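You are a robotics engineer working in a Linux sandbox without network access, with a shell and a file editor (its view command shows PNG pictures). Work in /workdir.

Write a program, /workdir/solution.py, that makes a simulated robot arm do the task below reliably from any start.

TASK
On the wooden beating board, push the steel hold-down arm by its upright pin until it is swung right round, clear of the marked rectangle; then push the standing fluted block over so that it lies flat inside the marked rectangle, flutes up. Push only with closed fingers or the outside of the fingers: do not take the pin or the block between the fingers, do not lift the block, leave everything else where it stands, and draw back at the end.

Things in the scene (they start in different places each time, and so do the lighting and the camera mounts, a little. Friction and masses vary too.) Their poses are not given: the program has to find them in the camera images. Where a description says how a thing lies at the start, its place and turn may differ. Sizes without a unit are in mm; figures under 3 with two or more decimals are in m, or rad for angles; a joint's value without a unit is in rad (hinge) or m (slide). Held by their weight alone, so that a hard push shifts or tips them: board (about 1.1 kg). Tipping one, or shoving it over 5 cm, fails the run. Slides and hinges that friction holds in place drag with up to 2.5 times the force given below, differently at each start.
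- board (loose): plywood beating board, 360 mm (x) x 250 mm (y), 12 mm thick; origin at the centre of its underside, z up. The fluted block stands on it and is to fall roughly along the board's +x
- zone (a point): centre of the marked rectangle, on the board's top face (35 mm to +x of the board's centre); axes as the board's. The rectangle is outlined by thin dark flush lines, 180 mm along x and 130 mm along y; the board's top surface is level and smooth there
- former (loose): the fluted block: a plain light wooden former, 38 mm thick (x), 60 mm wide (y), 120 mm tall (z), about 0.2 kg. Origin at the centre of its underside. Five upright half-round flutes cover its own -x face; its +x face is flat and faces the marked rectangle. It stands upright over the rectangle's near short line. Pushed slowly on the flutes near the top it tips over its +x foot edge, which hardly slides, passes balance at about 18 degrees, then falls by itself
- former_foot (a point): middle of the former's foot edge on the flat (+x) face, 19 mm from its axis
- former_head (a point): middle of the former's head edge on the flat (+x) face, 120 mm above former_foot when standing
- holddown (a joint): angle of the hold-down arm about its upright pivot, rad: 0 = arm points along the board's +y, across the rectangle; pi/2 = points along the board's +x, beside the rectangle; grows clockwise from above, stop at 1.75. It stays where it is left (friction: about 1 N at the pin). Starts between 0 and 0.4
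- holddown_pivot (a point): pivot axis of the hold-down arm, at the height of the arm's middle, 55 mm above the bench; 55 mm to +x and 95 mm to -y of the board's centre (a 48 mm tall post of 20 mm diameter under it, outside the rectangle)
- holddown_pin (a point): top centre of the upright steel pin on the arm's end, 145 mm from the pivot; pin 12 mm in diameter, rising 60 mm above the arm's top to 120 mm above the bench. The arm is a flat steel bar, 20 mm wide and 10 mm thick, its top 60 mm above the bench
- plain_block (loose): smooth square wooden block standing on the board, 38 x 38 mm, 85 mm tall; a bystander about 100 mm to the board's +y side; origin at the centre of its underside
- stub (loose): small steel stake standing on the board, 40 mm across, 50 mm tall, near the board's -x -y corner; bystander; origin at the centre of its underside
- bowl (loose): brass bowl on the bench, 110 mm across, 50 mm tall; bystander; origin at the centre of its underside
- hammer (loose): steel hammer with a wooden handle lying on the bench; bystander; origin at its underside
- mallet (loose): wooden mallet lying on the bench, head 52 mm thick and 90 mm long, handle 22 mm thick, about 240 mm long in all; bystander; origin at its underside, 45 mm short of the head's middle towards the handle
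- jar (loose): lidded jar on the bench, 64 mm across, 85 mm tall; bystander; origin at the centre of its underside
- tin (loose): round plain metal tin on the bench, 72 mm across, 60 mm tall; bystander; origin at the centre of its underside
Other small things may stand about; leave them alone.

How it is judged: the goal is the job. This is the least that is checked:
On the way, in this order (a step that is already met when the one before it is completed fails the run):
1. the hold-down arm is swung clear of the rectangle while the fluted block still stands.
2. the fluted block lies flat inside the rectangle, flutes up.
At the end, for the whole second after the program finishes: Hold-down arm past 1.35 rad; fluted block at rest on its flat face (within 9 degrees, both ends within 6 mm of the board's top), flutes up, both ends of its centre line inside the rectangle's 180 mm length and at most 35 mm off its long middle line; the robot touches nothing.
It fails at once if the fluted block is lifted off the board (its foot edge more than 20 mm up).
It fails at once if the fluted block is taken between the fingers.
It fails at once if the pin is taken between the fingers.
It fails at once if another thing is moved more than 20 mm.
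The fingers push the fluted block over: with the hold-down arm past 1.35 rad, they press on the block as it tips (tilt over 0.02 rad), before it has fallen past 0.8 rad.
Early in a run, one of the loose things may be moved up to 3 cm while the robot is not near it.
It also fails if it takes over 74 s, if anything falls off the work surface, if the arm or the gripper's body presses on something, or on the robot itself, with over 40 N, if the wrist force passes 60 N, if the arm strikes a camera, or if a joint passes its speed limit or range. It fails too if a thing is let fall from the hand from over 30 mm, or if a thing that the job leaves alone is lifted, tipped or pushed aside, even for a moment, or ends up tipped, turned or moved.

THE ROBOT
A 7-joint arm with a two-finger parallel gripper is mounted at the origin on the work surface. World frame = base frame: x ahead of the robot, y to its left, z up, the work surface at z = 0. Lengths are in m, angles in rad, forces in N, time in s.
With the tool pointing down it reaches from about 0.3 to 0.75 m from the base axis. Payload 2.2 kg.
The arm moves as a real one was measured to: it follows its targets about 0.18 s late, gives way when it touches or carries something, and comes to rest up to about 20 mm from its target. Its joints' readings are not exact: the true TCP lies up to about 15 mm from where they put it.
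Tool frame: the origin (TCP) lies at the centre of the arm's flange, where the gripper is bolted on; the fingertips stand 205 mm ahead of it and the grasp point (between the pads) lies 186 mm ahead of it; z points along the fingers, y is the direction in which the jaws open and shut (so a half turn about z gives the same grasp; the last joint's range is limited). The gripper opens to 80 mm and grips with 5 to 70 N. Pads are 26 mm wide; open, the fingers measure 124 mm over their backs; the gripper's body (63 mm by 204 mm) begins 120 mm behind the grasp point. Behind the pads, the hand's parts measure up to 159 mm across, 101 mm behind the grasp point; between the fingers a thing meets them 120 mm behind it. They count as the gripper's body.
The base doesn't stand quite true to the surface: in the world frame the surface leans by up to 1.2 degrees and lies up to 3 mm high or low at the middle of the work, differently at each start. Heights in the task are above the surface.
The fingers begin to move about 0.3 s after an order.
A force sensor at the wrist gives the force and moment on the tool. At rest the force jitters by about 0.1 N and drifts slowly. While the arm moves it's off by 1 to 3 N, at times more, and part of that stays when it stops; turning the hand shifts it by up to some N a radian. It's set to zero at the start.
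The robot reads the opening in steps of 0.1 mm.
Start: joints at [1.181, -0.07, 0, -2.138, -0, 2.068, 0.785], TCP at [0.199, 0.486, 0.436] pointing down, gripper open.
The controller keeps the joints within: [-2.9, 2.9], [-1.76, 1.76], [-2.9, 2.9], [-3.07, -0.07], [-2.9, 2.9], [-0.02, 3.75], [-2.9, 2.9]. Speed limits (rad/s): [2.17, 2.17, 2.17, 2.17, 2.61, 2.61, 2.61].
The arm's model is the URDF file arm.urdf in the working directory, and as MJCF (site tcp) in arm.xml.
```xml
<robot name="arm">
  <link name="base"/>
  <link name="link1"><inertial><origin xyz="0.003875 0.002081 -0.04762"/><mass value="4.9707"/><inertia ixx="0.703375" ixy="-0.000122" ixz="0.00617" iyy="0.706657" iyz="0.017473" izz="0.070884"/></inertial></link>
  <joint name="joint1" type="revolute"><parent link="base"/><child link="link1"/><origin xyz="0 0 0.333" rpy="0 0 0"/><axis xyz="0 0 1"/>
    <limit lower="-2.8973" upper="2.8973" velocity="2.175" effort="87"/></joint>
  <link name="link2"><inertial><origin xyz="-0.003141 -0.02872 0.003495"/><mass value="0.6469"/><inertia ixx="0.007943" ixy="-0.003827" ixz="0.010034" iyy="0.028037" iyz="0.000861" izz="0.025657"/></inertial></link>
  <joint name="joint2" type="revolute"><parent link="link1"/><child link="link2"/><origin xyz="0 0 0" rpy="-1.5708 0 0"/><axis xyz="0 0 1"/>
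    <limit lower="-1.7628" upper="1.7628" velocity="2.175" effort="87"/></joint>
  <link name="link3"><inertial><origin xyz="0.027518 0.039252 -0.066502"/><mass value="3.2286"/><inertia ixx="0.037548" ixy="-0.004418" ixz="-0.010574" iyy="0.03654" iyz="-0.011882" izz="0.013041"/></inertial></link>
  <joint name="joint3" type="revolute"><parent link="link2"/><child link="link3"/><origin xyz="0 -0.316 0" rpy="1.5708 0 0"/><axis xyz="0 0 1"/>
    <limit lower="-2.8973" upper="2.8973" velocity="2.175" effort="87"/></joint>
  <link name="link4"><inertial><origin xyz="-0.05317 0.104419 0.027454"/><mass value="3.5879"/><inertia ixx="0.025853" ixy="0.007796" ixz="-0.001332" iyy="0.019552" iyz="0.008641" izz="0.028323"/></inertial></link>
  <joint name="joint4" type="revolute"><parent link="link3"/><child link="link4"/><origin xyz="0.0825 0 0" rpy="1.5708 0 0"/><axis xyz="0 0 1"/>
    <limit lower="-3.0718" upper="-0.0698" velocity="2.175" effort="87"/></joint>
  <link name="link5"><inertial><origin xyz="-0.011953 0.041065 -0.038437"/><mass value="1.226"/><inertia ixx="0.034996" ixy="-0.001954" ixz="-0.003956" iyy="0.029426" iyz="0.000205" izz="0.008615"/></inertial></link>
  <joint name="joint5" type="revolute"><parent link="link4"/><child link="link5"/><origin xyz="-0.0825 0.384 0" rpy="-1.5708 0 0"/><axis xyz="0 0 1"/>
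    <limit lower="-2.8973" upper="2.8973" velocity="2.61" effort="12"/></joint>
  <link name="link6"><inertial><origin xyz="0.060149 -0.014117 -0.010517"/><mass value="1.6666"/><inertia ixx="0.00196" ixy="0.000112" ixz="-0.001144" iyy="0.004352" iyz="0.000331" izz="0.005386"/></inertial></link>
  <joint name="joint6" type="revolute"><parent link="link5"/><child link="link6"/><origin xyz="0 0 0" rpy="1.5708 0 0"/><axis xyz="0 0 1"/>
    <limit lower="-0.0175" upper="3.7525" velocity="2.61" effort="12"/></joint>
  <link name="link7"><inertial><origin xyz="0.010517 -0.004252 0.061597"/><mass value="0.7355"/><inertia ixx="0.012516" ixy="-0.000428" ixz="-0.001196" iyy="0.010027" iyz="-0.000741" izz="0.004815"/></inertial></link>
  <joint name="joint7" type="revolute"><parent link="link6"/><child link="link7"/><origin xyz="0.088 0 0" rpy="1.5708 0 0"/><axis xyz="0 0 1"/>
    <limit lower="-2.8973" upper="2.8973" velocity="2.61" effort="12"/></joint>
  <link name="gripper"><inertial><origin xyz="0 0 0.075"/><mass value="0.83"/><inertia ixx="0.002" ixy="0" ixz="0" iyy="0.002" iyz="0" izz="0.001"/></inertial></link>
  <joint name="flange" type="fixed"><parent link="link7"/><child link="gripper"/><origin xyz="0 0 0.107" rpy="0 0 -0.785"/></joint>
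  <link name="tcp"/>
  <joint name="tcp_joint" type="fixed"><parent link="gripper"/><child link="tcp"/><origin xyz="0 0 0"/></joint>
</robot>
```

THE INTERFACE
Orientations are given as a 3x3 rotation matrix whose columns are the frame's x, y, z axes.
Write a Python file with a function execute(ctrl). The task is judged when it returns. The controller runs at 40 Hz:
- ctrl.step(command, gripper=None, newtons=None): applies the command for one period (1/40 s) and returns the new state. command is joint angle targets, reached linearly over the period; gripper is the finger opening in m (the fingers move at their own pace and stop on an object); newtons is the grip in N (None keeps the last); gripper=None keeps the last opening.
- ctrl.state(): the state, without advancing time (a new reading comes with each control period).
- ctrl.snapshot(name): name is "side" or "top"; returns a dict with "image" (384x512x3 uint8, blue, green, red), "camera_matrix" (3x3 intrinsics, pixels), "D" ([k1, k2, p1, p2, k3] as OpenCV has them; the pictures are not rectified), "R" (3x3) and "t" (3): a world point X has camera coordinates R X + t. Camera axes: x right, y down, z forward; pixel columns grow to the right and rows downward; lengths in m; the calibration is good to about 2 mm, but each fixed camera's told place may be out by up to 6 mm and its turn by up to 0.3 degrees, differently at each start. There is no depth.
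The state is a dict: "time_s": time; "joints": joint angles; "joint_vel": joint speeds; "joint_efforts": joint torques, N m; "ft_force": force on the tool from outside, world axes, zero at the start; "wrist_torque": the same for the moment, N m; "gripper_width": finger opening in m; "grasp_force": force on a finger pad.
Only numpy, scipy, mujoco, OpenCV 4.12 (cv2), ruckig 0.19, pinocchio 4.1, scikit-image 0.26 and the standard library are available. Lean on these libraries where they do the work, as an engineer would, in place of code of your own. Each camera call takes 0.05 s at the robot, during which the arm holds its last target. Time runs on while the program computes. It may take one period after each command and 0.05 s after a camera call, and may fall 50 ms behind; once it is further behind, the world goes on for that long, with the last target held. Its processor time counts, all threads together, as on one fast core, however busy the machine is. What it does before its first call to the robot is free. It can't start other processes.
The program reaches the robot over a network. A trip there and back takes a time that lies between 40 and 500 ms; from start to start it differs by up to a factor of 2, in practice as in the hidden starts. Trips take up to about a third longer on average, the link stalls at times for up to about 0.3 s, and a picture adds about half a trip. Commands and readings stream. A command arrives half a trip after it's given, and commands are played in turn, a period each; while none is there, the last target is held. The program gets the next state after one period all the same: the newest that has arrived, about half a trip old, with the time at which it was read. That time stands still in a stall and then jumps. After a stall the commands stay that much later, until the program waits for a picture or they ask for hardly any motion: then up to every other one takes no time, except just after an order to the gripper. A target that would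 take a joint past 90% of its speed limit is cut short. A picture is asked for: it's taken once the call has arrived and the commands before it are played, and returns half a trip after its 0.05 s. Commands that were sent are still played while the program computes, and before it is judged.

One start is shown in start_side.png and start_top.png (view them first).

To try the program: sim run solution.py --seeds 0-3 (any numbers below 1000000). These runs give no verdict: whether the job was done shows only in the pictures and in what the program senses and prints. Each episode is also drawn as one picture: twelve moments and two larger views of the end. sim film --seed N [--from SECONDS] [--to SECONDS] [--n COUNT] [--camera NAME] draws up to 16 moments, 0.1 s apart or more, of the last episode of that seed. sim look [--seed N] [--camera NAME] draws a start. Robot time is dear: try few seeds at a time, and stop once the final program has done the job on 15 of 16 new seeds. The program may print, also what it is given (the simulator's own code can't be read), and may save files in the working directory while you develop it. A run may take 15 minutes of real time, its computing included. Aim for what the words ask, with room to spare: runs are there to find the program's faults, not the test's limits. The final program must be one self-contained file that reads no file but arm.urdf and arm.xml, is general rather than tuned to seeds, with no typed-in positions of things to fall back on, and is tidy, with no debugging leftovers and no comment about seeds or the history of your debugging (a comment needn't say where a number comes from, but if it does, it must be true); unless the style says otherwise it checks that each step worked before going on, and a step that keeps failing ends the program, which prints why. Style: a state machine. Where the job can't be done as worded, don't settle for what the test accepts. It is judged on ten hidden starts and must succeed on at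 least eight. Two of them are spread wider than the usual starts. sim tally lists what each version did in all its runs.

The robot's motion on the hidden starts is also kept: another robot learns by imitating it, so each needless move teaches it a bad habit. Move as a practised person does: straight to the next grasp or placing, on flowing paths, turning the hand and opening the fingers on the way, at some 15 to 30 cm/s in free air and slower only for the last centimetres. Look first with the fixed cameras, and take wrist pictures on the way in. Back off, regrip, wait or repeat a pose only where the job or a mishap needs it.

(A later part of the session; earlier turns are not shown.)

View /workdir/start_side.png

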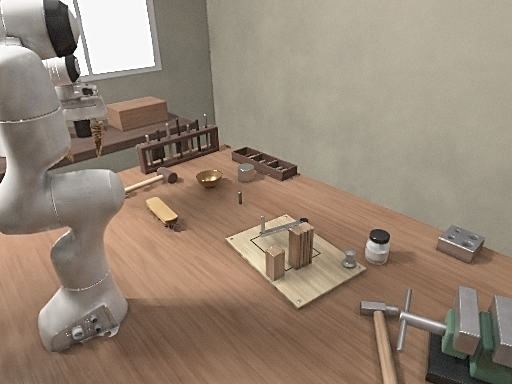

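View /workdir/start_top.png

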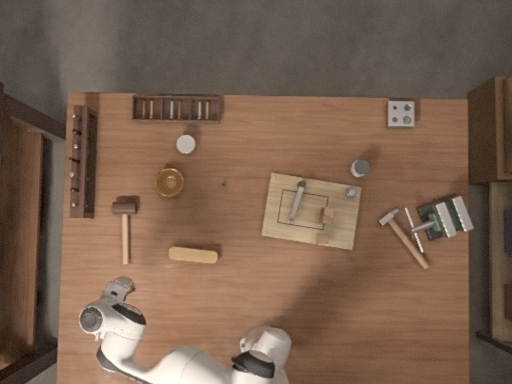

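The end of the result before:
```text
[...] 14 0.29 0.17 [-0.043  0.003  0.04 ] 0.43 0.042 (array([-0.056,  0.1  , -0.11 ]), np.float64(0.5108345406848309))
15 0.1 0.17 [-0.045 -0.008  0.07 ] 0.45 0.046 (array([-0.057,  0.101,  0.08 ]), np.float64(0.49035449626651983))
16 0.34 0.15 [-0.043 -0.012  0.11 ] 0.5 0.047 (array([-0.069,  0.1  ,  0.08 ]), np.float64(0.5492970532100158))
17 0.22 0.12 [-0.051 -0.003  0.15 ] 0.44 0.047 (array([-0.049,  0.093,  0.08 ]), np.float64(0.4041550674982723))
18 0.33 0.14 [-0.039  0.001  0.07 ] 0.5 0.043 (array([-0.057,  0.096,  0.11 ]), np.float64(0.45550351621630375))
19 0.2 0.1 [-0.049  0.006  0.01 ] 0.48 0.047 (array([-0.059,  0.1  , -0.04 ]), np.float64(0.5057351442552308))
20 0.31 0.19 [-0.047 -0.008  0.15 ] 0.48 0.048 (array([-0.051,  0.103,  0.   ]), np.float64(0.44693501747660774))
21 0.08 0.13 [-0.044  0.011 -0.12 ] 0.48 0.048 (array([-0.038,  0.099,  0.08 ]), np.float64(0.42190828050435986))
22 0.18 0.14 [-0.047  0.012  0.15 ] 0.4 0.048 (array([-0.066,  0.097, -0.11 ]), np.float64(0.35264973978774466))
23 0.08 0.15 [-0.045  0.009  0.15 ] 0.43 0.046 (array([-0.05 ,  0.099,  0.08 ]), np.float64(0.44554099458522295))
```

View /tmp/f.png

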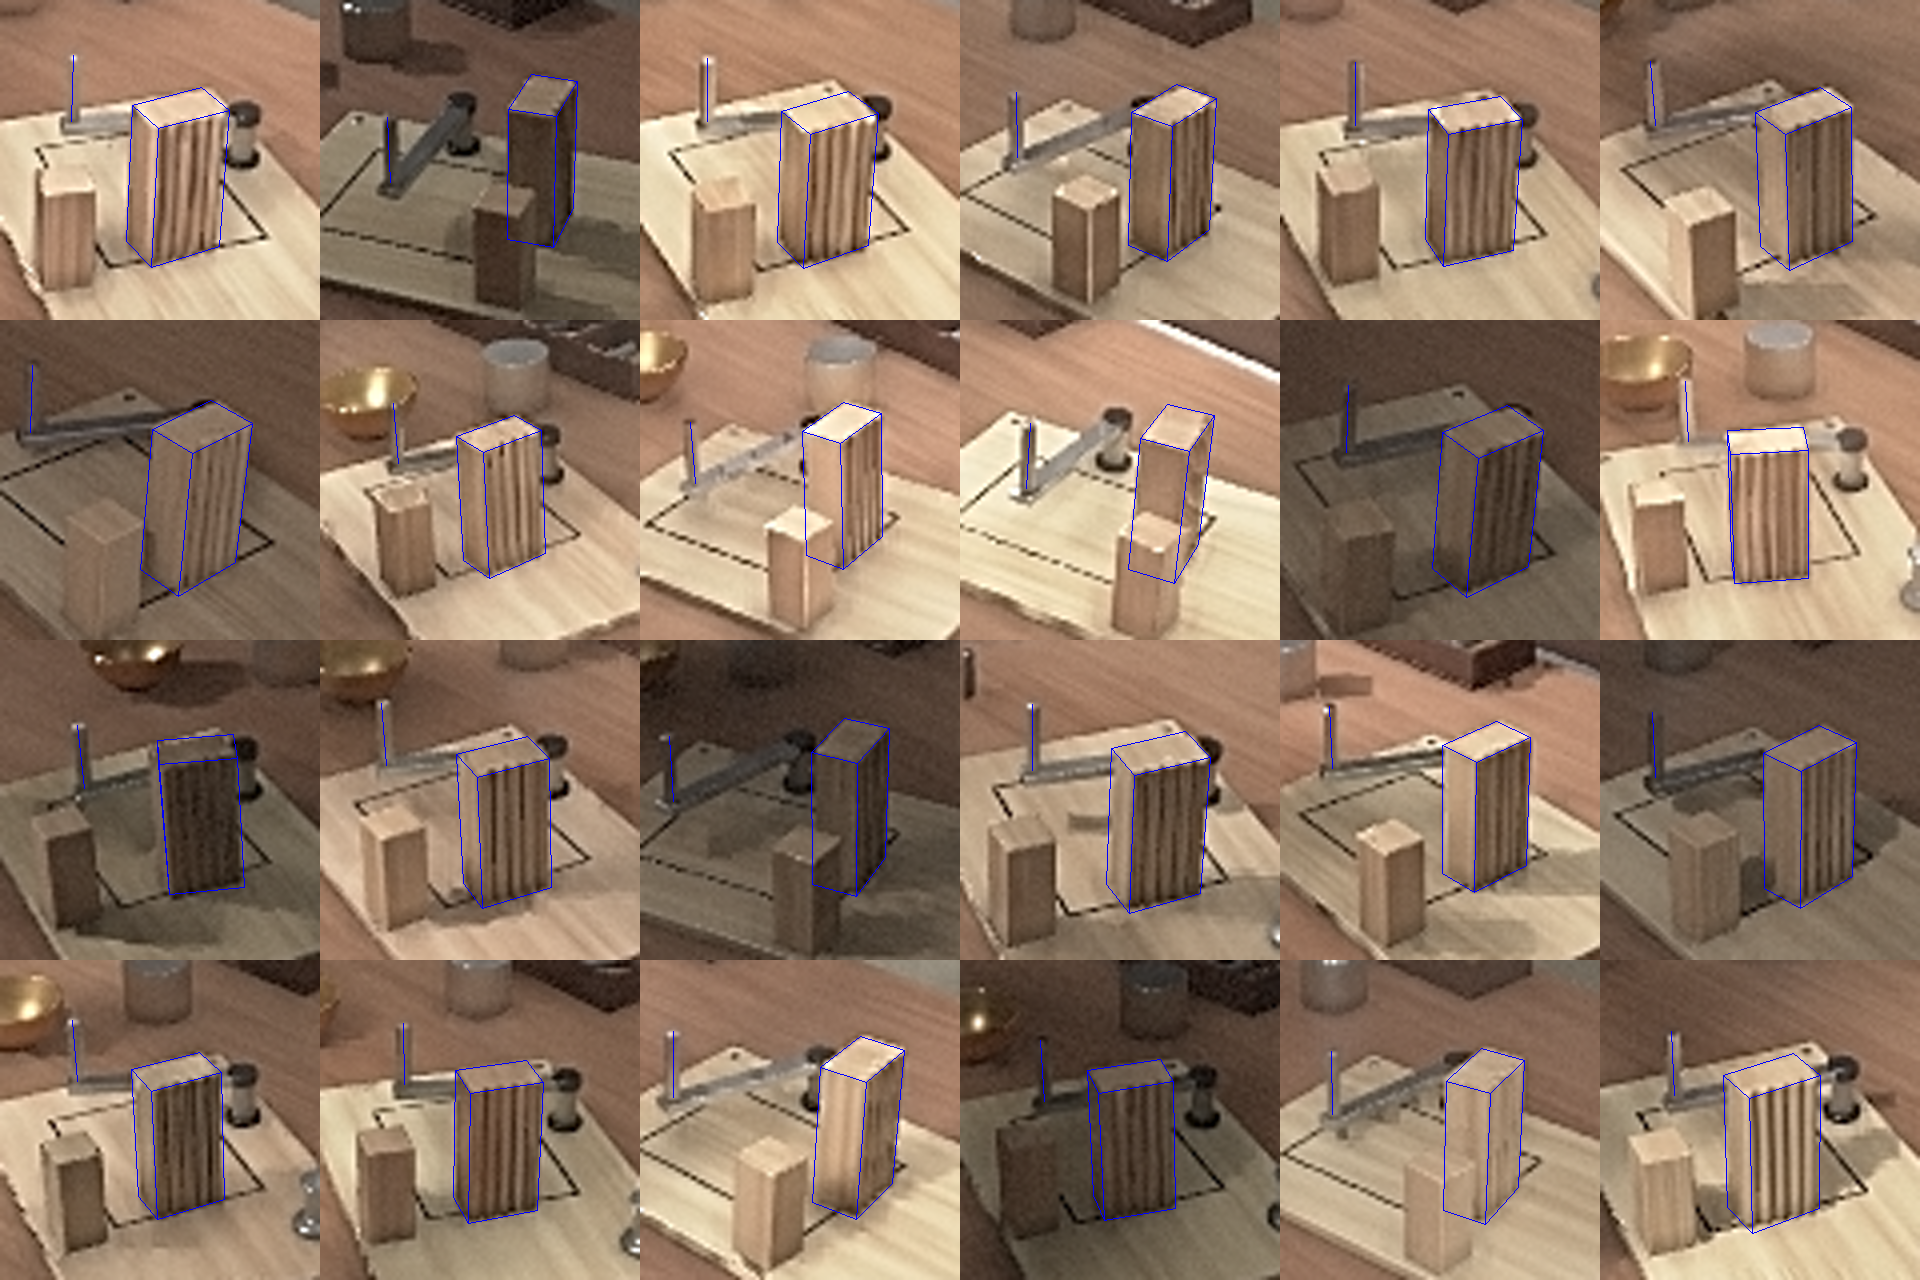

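```bash
cd /workdir; cat > dev/kin.py <<'E'


FINGER_LENGTH = 0.205


class Kinematics:
    """Forward and inverse kinematics of the point between the fingertips."""

    def __init__(self):
        self.model = mujoco.MjModel.from_xml_path("arm.xml")
        self.data = mujoco.MjData(self.model)
        self.limits = self.model.jnt_range

    def pose(self, q):
        self.data.qpos[:] = q
        mujoco.mj_kinematics(self.model, self.data)
        site = self.data.site("tcp")
        R = site.xmat.reshape(3, 3).copy()
        return site.xpos + FINGER_LENGTH * R[:, 2], R

    def solve(self, tip, R, q):
        """Joints near q for this pose; the spare freedom keeps the elbow upright."""
        q = np.array(q)
        J = np.zeros((6, 7))
        for _ in range(30):
            now, R_now = self.pose(q)
            error = np.r_[tip - now, cv2.Rodrigues(R @ R_now.T)[0].ravel(), -q[2]]
            if np.abs(error).max() < 1e-5:
                break
            mujoco.mj_comPos(self.model, self.data)
            mujoco.mj_jac(self.model, self.data, J[:3], J[3:], now, self.model.body("gripper").id)
            q += np.clip(np.linalg.solve(np.vstack([J, np.eye(7)[2]]), error), -0.3, 0.3)
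        return q
E
cat dev/vision.py dev/kin.py > dev/probe.py; cat >> dev/probe.py <<'E'
import pickle,time
def hand(board,phi,lean):
    r,t=arm_axes(np.array(phi)); y=-t; z=-np.cos(lean)*np.array([0,0,1.])-np.sin(lean)*r
    return board.R@np.column_stack([np.cross(y,z),y,z])
def execute(ctrl):
    K=Kinematics(); log=[]; shots=[]
    def snap():
        d={n:ctrl.snapshot(n) for n in ('top','side')}; d['state']=ctrl.state(); shots.append(d); return d
    d=snap(); v={n:View(d[n]) for n in ('top','side')}; b,_=find_board(v)
    q=np.array(ctrl.state()['joints'])
    for P,phi,lean,T in (([.03,.05,.16],.25,0,3),([.03,.05,.16],.25,.45,1.2),([.2,-.07,.16],1.15,.45,2),([-.09,0,.17],0,.45,2)):
        p0,R0=K.pose(q); p1=b.to_world(np.array(P)); R1=hand(b,phi,lean); w=cv2.Rodrigues(R1@R0.T)[0]
        for k in range(int(T*40)+50):
            u=min(1,(k+1)/(T*40)); s=u**3*(10-15*u+6*u*u)
            q=K.solve(p0+(p1-p0)*s,cv2.Rodrigues(w*s)[0]@R0,q)
            st=ctrl.step(q,gripper=0.0,newtons=20); log.append((q,st))
        snap(); print(q.round(2),(K.pose(ctrl.state()['joints'])[0]-p1).round(4),st['gripper_width'])
    pickle.dump((shots,log),open(f'data/p{time.time_ns()}.pkl','wb'))
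E
sim run dev/probe.py --seeds 3-4; ls data/p* pics
```

```text
seed 3: ran (17.46 s, 0.12 s of it while the program computed)
  peaks (forces smoothed over 0.04 s; joint_speed as a share of its limit): {'wrist_N': 1.66, 'joint_speed': 0.92}
  printed:
    [ 0.02 -0.09  0.   -2.36  0.    2.29  0.99] [-0.0082  0.0002 -0.0033] 0.00044399999999999995
    [ 0.01 -0.31  0.   -2.8  -0.39  2.93  1.34] [ 0.0014  0.0021 -0.0081] 0.00044399999999999995
    [ 0.48  0.3   0.   -1.9  -0.55  2.14  2.67] [-0.0003 -0.0042 -0.0045] 0.00044399999999999995
    [-0.19 -0.13  0.   -2.57  0.43  2.86  0.14] [ 0.001  -0.0048 -0.0092] 0.00044399999999999995
seed 4: ran (17.52 s, 0.12 s of it while the program computed)
  peaks (forces smoothed over 0.04 s; joint_speed as a share of its limit): {'wrist_N': 1.16, 'joint_speed': 0.73}
  printed:
    [-0.07  0.03  0.   -2.2  -0.    2.23  1.35] [-0.0068  0.0011 -0.0039] 0.00044399999999999995
    [-0.   -0.16  0.   -2.57 -0.63  2.69  1.95] [ 0.0016 -0.0017 -0.008 ] 0.00044399999999999995
    [ 0.28  0.67  0.   -1.3  -0.45  1.82  2.74] [-0.0006 -0.005  -0.0041] 0.00044399999999999995
    [-0.3  -0.15  0.   -2.59 -0.15  2.88  1.  ] [ 0.0027 -0.0007 -0.0076] 0.00044399999999999995
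seed 3 drawn, picture: /workdir/pics/film_28_3.png
seed 4 drawn, picture: /workdir/pics/film_28_4.png
2 run
data/p1799213901021316104.pkl
data/p1799213901068573221.pkl

pics:
film_28_3.png
film_28_4.png
look_1.png
look_3.png
```

```bash
cd /workdir; cat > dev/t3.py <<'E'
import sys,pickle,glob; sys.path.insert(0,'dev')
from probe import *
K=Kinematics(); rows=[]
for f in sorted(glob.glob('data/p*')):
    shots,log=pickle.load(open(f,'rb'))
    v={n:View(shots[0][n]) for n in ('top','side')}; b,_=find_board(v)
    for n,h,k in (('side',60,4),('top',40,6)):
      r=[]
      for d in shots[1:]:
        p,R=K.pose(d['state']['joints']); c=v[n].project(p-R[:,2]*.05,b.aim[n]).astype(int)-h
        im=cv2.resize(d[n]['image'][c[1]:c[1]+2*h,c[0]:c[0]+2*h],None,fx=k,fy=k,interpolation=cv2.INTER_CUBIC)
        for P in (p,p-R[:,2]*.205,p-R[:,2]*.139+R[:,1]*.102,p-R[:,2]*.139-R[:,1]*.102):
            cv2.circle(im,tuple(((v[n].project(P,b.aim[n])-c+.5)*k-.5).round().astype(int)),2,(255,0,0),-1)
        r.append(im)
      rows.append(np.hstack(r))
    print([ (round(s['time_s'],3)) for q,s in log[:12]])
    for q,s in log[::10]: print(round(s['time_s'],2),(K.pose(q)[0]*1e3).round(),((K.pose(s['joints'])[0]-K.pose(q)[0])*1e3).round(1),((s['joints']-q)*1e3).round(),s['ft_force'].round(2))
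cv2.imwrite('/tmp/f.png',np.vstack(rows))
E
python dev/t3.py | head -55
```

View /tmp/f.png

```text
[0.667, 0.692, 0.717, 0.742, 0.767, 0.792, 0.817, 0.842, 0.858, 0.883, 0.908, 0.933]
0.67 [199. 485. 229.] [-0.  0.  0.] [ 0.  0.  0.  0. -0. -0. -0.] [ 0.09 -0.05  0.04]
0.91 [202. 482. 228.] [-2.2  3.5  0.3] [ 6.  7.  0.  9. -0. -2. -6.] [0.07 0.16 0.05]
1.15 [213. 464. 226.] [-13.5  20.7   0.9] [ 40.  42.  -0.  52.  -0. -13. -33.] [0.08 0.27 0.23]
1.38 [237. 427. 221.] [-32.1  53.3   3.2] [104. 104.  -1. 128.  -0. -32. -86.] [ 0.    0.91 -0.34]
1.67 [273. 370. 214.] [-47.7  85.4   3.4] [ 179.  161.   -2.  189.   -0.  -52. -121.] [-0.96  1.17  0.46]
1.91 [319. 297. 204.] [-63.3 114.1   8.2] [ 268.  161.   -4.  194.    0.  -60. -133.] [ 0.59  0.72 -0.09]
2.17 [370. 217. 194.] [-69.8 125.2  11.3] [ 325.   91.   -6.  127.    1.  -64. -128.] [-0.75  0.45  0.32]
2.41 [420. 138. 183.] [-73.5 127.1  12.4] [ 341.  -13.   -7.   27.    1.  -65. -134.] [-0.23  0.42 -0.87]
2.64 [464.  68. 174.] [-73.4 118.4  13.4] [ 305. -113.   -8.  -75.    2.  -56. -152.] [0.09 0.3  1.37]
2.92 [498.  14. 167.] [-64.7  85.3  11.4] [ 203. -171.   -8. -154.    2.  -20. -149.] [0.28 1.55 0.73]
3.16 [519. -19. 163.] [-51.2  59.3   7.3] [ 129. -151.   -8. -155.    2.    1. -127.] [0.62 0.02 0.89]
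3.42 [528. -33. 161.] [-30.4  28.7   1.6] [ 61. -86.  -8. -99.   2.   7. -82.] [ 1.34  0.17 -0.13]
3.66 [530. -35. 160.] [-14.7   7.9  -2.7] [ 20. -33.  -8. -47.   2.   7. -44.] [ 0.32  0.9  -0.76]
3.91 [530. -35. 160.] [-7.7  1.2 -4.2] [  8. -11.  -8. -24.   2.   7. -25.] [ 0.27  0.79 -0.36]
3.97 [530. -35. 160.] [-7.2  1.1 -4.2] [  8. -10.  -8. -23.   2.   7. -24.] [ 0.34  0.98 -0.13]
4.42 [530. -35. 160.] [-6.8  1.1 -3.9] [  8.  -9.  -8. -22.   2.   7. -21.] [0.23 0.87 0.02]
4.66 [530. -35. 160.] [-6.8  1.1 -3.9] [  8.  -9.  -8. -22.   2.   7. -21.] [ 0.5   0.93 -0.01]
5.47 [530. -35. 160.] [-6.8  1.1 -3.9] [  8.  -9.  -8. -22.   2.   7. -21.] [ 0.31  1.01 -0.01]
5.72 [530. -35. 160.] [-6.8  1.1 -4. ] [ -1.  14.  -8.  15.  29. -38. -47.] [0.35 0.91 0.08]
5.97 [530. -35. 160.] [-4.5  0.6 -3.4] [ -30.   88.   -8.  143.  151. -189. -161.] [ 0.48  0.49 -0.09]
6.21 [530. -35. 160.] [ 7.8 -4.4 -6.7] [ -39.  145.   -5.  233.  320. -262. -321.] [ 1.2   1.06 -0.05]
6.47 [530. -35. 160.] [10.8 -4.1 -8.8] [  -8.  103.   -3.  151.  302. -148. -297.] [ 0.23  0.52 -0.47]
6.72 [530. -35. 160.] [ 5.2 -2.7 -8.3] [  1.  49.  -1.  51.  90. -39. -97.] [-0.33  1.75 -0.35]
6.96 [530. -35. 160.] [ 1.5 -1.8 -8.6] [  1.  32.  -1.  21.  23. -13. -33.] [ 0.3   0.86 -0.16]
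7.22 [530. -35. 160.] [ 1.6 -1.7 -8. ] [  1.  30.  -1.  21.  22. -12. -32.] [ 0.4   0.84 -0.18]
7.45 [530. -35. 160.] [ 1.6 -1.7 -7.9] [  1.  30.  -1.  21.  22. -12. -32.] [ 0.36  0.8  -0.2 ]
7.72 [530. -35. 160.] [ 1.6 -1.7 -7.9] [  1.  30.  -1.  21.  22. -12. -32.] [ 0.32  0.91 -0.22]
8.51 [530. -35. 160.] [ 1.5 -1.8 -7.9] [  0.  30.  -2.  20.  22. -12. -33.] [ 0.59  1.01 -0.26]
8.77 [535. -31. 160.] [-4.2 -5.5 -7.9] [-16.   9.  -1.  -8.  30.  12. -79.] [ 0.38  0.97 -0.27]
9.02 [555. -19. 160.] [-23.9 -17.3  -7.6] [ -67.  -67.   -1. -111.   35.   98. -199.] [ 0.56  0.43 -0.27]
9.26 [589.   3. 160.] [-52.7 -28.8  -3.4] [-111. -194.   -1. -276.   -0.  215. -287.] [-0.02  0.05 -0.21]
9.52 [629.  29. 159.] [-68.7 -36.7   1.9] [-105. -283.   -1. -401.  -58.  274. -278.] [ 0.69  0.2  -0.03]
9.78 [667.  53. 159.] [-65.8 -38.3   3.3] [ -71. -304.   -1. -460.  -97.  288. -209.] [0.41 0.43 0.89]
10.01 [693.  70. 159.] [-55.3 -32.5   1. ] [ -43. -288.   -1. -464.  -88.  276. -157.] [0.5  0.6  0.34]
10.27 [703.  77. 159.] [-33.  -20.1  -0.7] [ -18. -189.   -1. -318.  -53.  177.  -80.] [ 1.21  1.58 -0.61]
10.52 [704.  78. 159.] [-12.   -8.7  -3.7] [  -5.  -70.   -1. -130.  -26.   72.  -29.] [ 1.    1.11 -1.08]
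10.77 [704.  78. 159.] [-2.5 -5.3 -5.8] [ -2. -18.  -1. -48. -18.  34. -16.] [ 0.96  0.61 -0.5 ]
11.01 [704.  78. 159.] [-0.8 -5.  -4.6] [ -2. -12.  -1. -36. -17.  28. -15.] [ 0.61  1.14 -0.13]
11.27 [704.  78. 159.] [-0.6 -5.  -4.1] [ -2. -12.  -2. -35. -16.  27. -15.] [ 0.82  0.98 -0.25]
11.51 [704.  78. 159.] [-0.6 -5.  -4.1] [ -2. -12.  -1. -35. -16.  27. -15.] [ 0.76  0.99 -0.28]
12.3 [704.  78. 159.] [-0.6 -4.9 -4.1] [ -2. -11.  -1. -33. -16.  26. -15.] [ 0.7   0.93 -0.21]
12.56 [699.  70. 159.] [ 5.1  3.1 -4.5] [  8.  38.  -1.  49.  -4. -23.  10.] [ 0.68  0.99 -0.31]
12.81 [679.  42. 160.] [24.7 30.7 -5.9] [  46.  185.   -1.  293.   39. -179.  105.] [0.92 1.02 0.04]
13.07 [646.  -5. 163.] [ 54.2  70.6 -13.1] [ 121.  347.   -3.  533.   99. -350.  260.] [ 1.47  2.34 -0.43]
13.28 [606. -61. 165.] [ 83.4  93.5 -14.2] [ 215.  414.   -5.  615.   98. -449.  444.] [ 1.46  3.21 -0.13]
13.53 [ 569. -113.  168.] [ 90.3  89.3 -11.3] [ 273.  352.   -6.  511.  -42. -430.  648.] [0.9  1.4  0.52]
13.8 [ 543. -149.  170.] [65.8 56.6 -9.8] [ 200.  210.   -7.  296. -281. -256.  725.] [ 0.03 -0.34 -0.31]
14.03 [ 532. -164.  170.] [37.3 28.9 -9.7] [  98.  117.   -7.  149. -314. -109.  563.] [-1.34  0.74 -0.11]
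14.31 [ 531. -165.  171.] [ 9.8  3.3 -7.9] [ 20.  47.  -7.  46. -94. -26. 154.] [-0.48  0.64 -0.77]
14.56 [ 531. -165.  171.] [ 3.1 -0.9 -7.3] [  8.  30.  -7.  24. -29. -14.  41.] [0.29 0.9  0.07]
14.82 [ 531. -165.  171.] [ 2.7 -0.7 -7.6] [  8.  29.  -7.  22. -28. -13.  36.] [ 0.27  0.78 -0.25]
15.06 [ 531. -165.  171.] [ 2.7 -0.7 -7.6] [  8.  29.  -7.  22. -28. -13.  36.] [ 0.16  0.9  -0.19]
15.32 [ 531. -165.  171.] [ 2.7 -0.7 -7.6] [  8.  29.  -7.  22. -28. -13.  36.] [ 0.44  0.83 -0.2 ]
[0.575, 0.6, 0.625, 0.667, 0.692, 0.733, 0.758, 0.783, 0.808, 0.833, 0.858, 0.875]
Exception ignored on flushing sys.stdout:
BrokenPipeError: [Errno 32] Broken pipe
```

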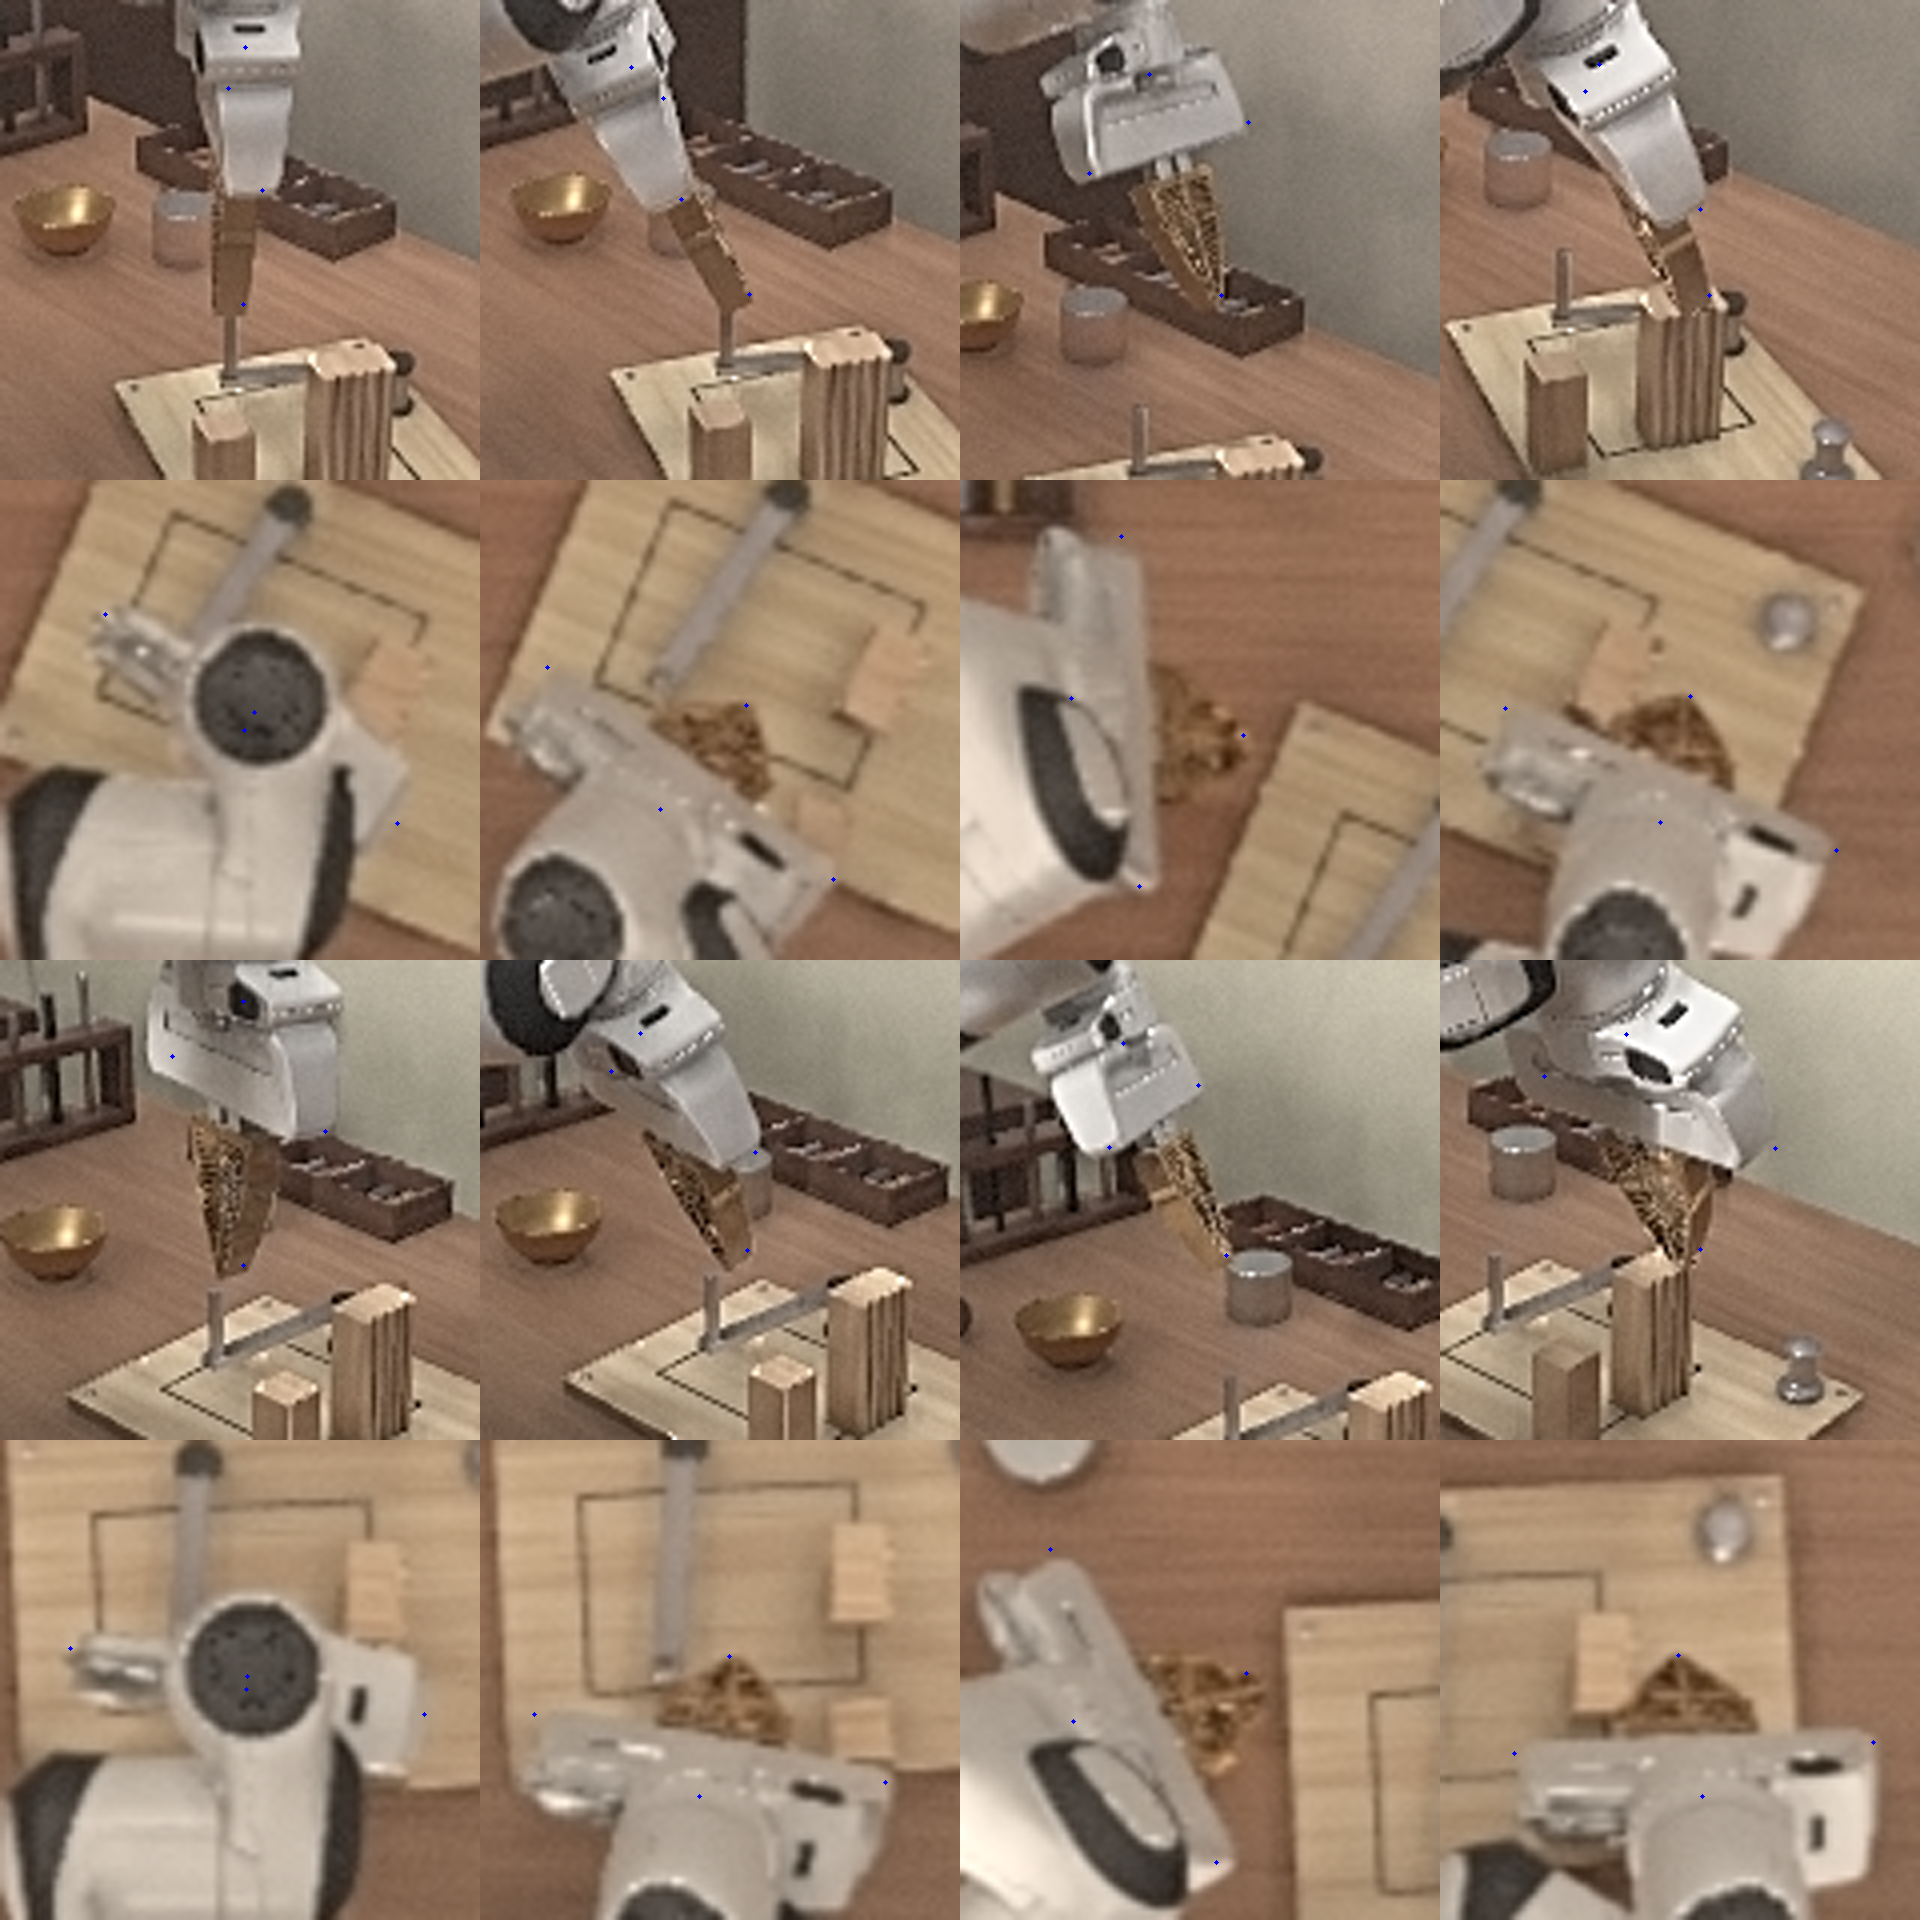

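```bash
cd /workdir; cat > dev/t4.py <<'E'
import sys,pickle,glob; sys.path.insert(0,'dev')
from probe import *
np.set_printoptions(precision=4,suppress=True,linewidth=200)
K=Kinematics(); rows=[]
for f in sorted(glob.glob('data/p*')):
    shots,log=pickle.load(open(f,'rb'))
    C=np.array([q for q,s in log]); Q=np.array([s['joints'] for q,s in log]); V=np.array([s['joint_vel'] for q,s in log]); T=np.array([s['time_s'] for q,s in log])
    print((T-np.arange(len(T))/40)[::12].round(2))
    segs=np.cumsum([0,170,98,130,130])
    X=[];Y=[]
    for a,b in zip(segs,segs[1:]):
        k=np.arange(a,b); off=np.median(T[k]-k/40); tc=k/40+off
        best=None
        for d in np.arange(0,.6,.01):
            c=np.array([np.interp(T[k]-d-.18,tc,C[k,j]) for j in range(7)]).T
            e=c-Q[k]; r=0
            for j in range(7):
                A=np.c_[np.tanh(V[k,j]/.02),np.ones(len(k))]; r+=np.sum((e[:,j]-A@np.linalg.lstsq(A,e[:,j])[0])**2)
            if best is None or r<best[0]: best=(r,d)
        d=best[1]; print('d',d)
        Y.append(np.array([np.interp(T[k]-d,tc,C[k,j]) for j in range(7)]).T-Q[k]); X.append(V[k])
    X=np.vstack(X);Y=np.vstack(Y)
    for j in range(7):
        m=abs(X[:,j])>.02
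        if m.sum()<10: continue
        A=np.c_[X[m,j],np.sign(X[m,j]),np.ones(m.sum())]; p=np.linalg.lstsq(A,Y[m,j])[0]; print(j,p,np.std(Y[m,j]-A@p))
    v={n:View(shots[0][n]) for n in ('top','side')}; b,_=find_board(v)
    r=[];r2=[]
    for d in shots[:4]:
        p,R=K.pose(d['state']['joints']); w=View(d['side']); c=w.project(p-R[:,2]*.04,b.aim['side']).astype(int)-30
        g=(w.log[...,1]-w.log[...,0]); im=np.clip(g*300,0,255).astype(np.uint8)
        r.append(cv2.cvtColor(cv2.resize(im[c[1]:c[1]+60,c[0]:c[0]+60],None,fx=8,fy=8),cv2.COLOR_GRAY2BGR))
        w=View(d['top']); c=w.project(p-R[:,2]*.39,b.aim['top']).astype(int)-30
        im=cv2.resize(np.pad(d['top']['image'],((0,50),(0,50),(0,0)))[c[1]:c[1]+60,c[0]:c[0]+60],None,fx=8,fy=8)
        for h in (.35,.39,.43): cv2.circle(im,tuple(((w.project(p-R[:,2]*h,b.aim['top'])-c+.5)*8-.5).round().astype(int)),3,(255,0,0),-1)
        r2.append(im)
    rows+= [np.hstack(r),np.hstack(r2)]
cv2.imwrite('/tmp/f.png',np.vstack(rows))
q0=np.array([0,0,0,-2.2,0,2.2,.8])
for x in (.3,.35,.4,.45):
  for lean in (0,.15,.3):
    z=np.array([np.sin(lean),0,-np.cos(lean)]);y=np.array([0,-1.,0])
    print(x,lean,K.solve(np.array([x,0,.08]),np.c_[np.cross(y,z),y,z],q0))
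E
python dev/t4.py
```

View /tmp/f.png

```text
[0.67 0.66 0.66 0.66 0.62 0.67 0.66 0.66 0.67 0.66 0.66 0.64 0.67 0.66 0.65 1.22 1.21 1.22 1.22 1.22 1.22 1.18 1.22 1.78 1.75 1.76 1.77 1.78 1.75 1.77 1.77 1.77 1.75 1.78 2.32 2.31 2.32 2.28 2.32
 2.28 2.31 2.31 2.31 2.32]
d 0.23
d 0.16
d 0.19
d 0.22
0 [ 0.1506  0.0072 -0.0019] 0.009342456524306217
1 [ 0.2197  0.0233 -0.0129] 0.020610081105025668
3 [ 0.2226  0.0222 -0.0008] 0.027451078418513634
4 [ 0.1537  0.0205 -0.0008] 0.01740432148421003
5 [ 0.1766  0.0199 -0.006 ] 0.01835032927742723
6 [ 0.1578  0.0306 -0.0004] 0.017890863590842052
[0.57 0.6  0.61 0.61 0.57 0.61 0.58 0.61 0.61 0.59 0.6  0.57 0.61 0.6  0.59 1.19 1.19 1.19 1.17 1.18 1.18 1.19 1.17 1.77 1.77 1.78 1.77 1.78 1.77 1.78 1.77 1.77 1.78 1.77 2.33 2.33 2.35 2.34 2.35
 2.33 2.32 2.35 2.33 2.35]
d 0.2
d 0.2
d 0.17
d 0.22
0 [0.1465 0.0104 0.0012] 0.011088882615122735
1 [ 0.2112  0.0257 -0.0099] 0.01717144976201312
3 [0.2047 0.0248 0.0038] 0.019540818482765673
4 [0.1779 0.0133 0.0036] 0.031454028217793556
5 [ 0.1515  0.0251 -0.0114] 0.014733302392434987
6 [0.1864 0.0102 0.0136] 0.035625919732646054
0.3 0 [-0.     -0.5211  0.     -3.0139 -0.      2.4928  0.785 ]
0.3 0.15 [-0.     -0.667   0.     -3.1626 -0.      2.6456  0.785 ]
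0.3 0.3 [-0.     -0.8094  0.     -3.3108  0.      2.8014  0.785 ]
0.35 0 [-0.     -0.3366  0.     -2.8648 -0.      2.5282  0.785 ]
0.35 0.15 [-0.     -0.4417  0.     -3.0126  0.      2.7209  0.785 ]
0.35 0.3 [-0.     -0.5146  0.     -3.153  -0.      2.9384  0.785 ]
0.4 0 [-0.     -0.1827  0.     -2.7117 -0.      2.529   0.785 ]
0.4 0.15 [-0.     -0.2698  0.     -2.8613 -0.      2.7415  0.785 ]
0.4 0.3 [-0.     -0.3212  0.     -3.0002 -0.      2.979   0.785 ]
0.45 0 [-0.     -0.0456  0.     -2.553  -0.      2.5074  0.785 ]
0.45 0.15 [-0.     -0.1251  0.     -2.7065 -0.      2.7314  0.785 ]
0.45 0.3 [-0.     -0.1698  0.     -2.8468 -0.      2.977   0.785 ]
```

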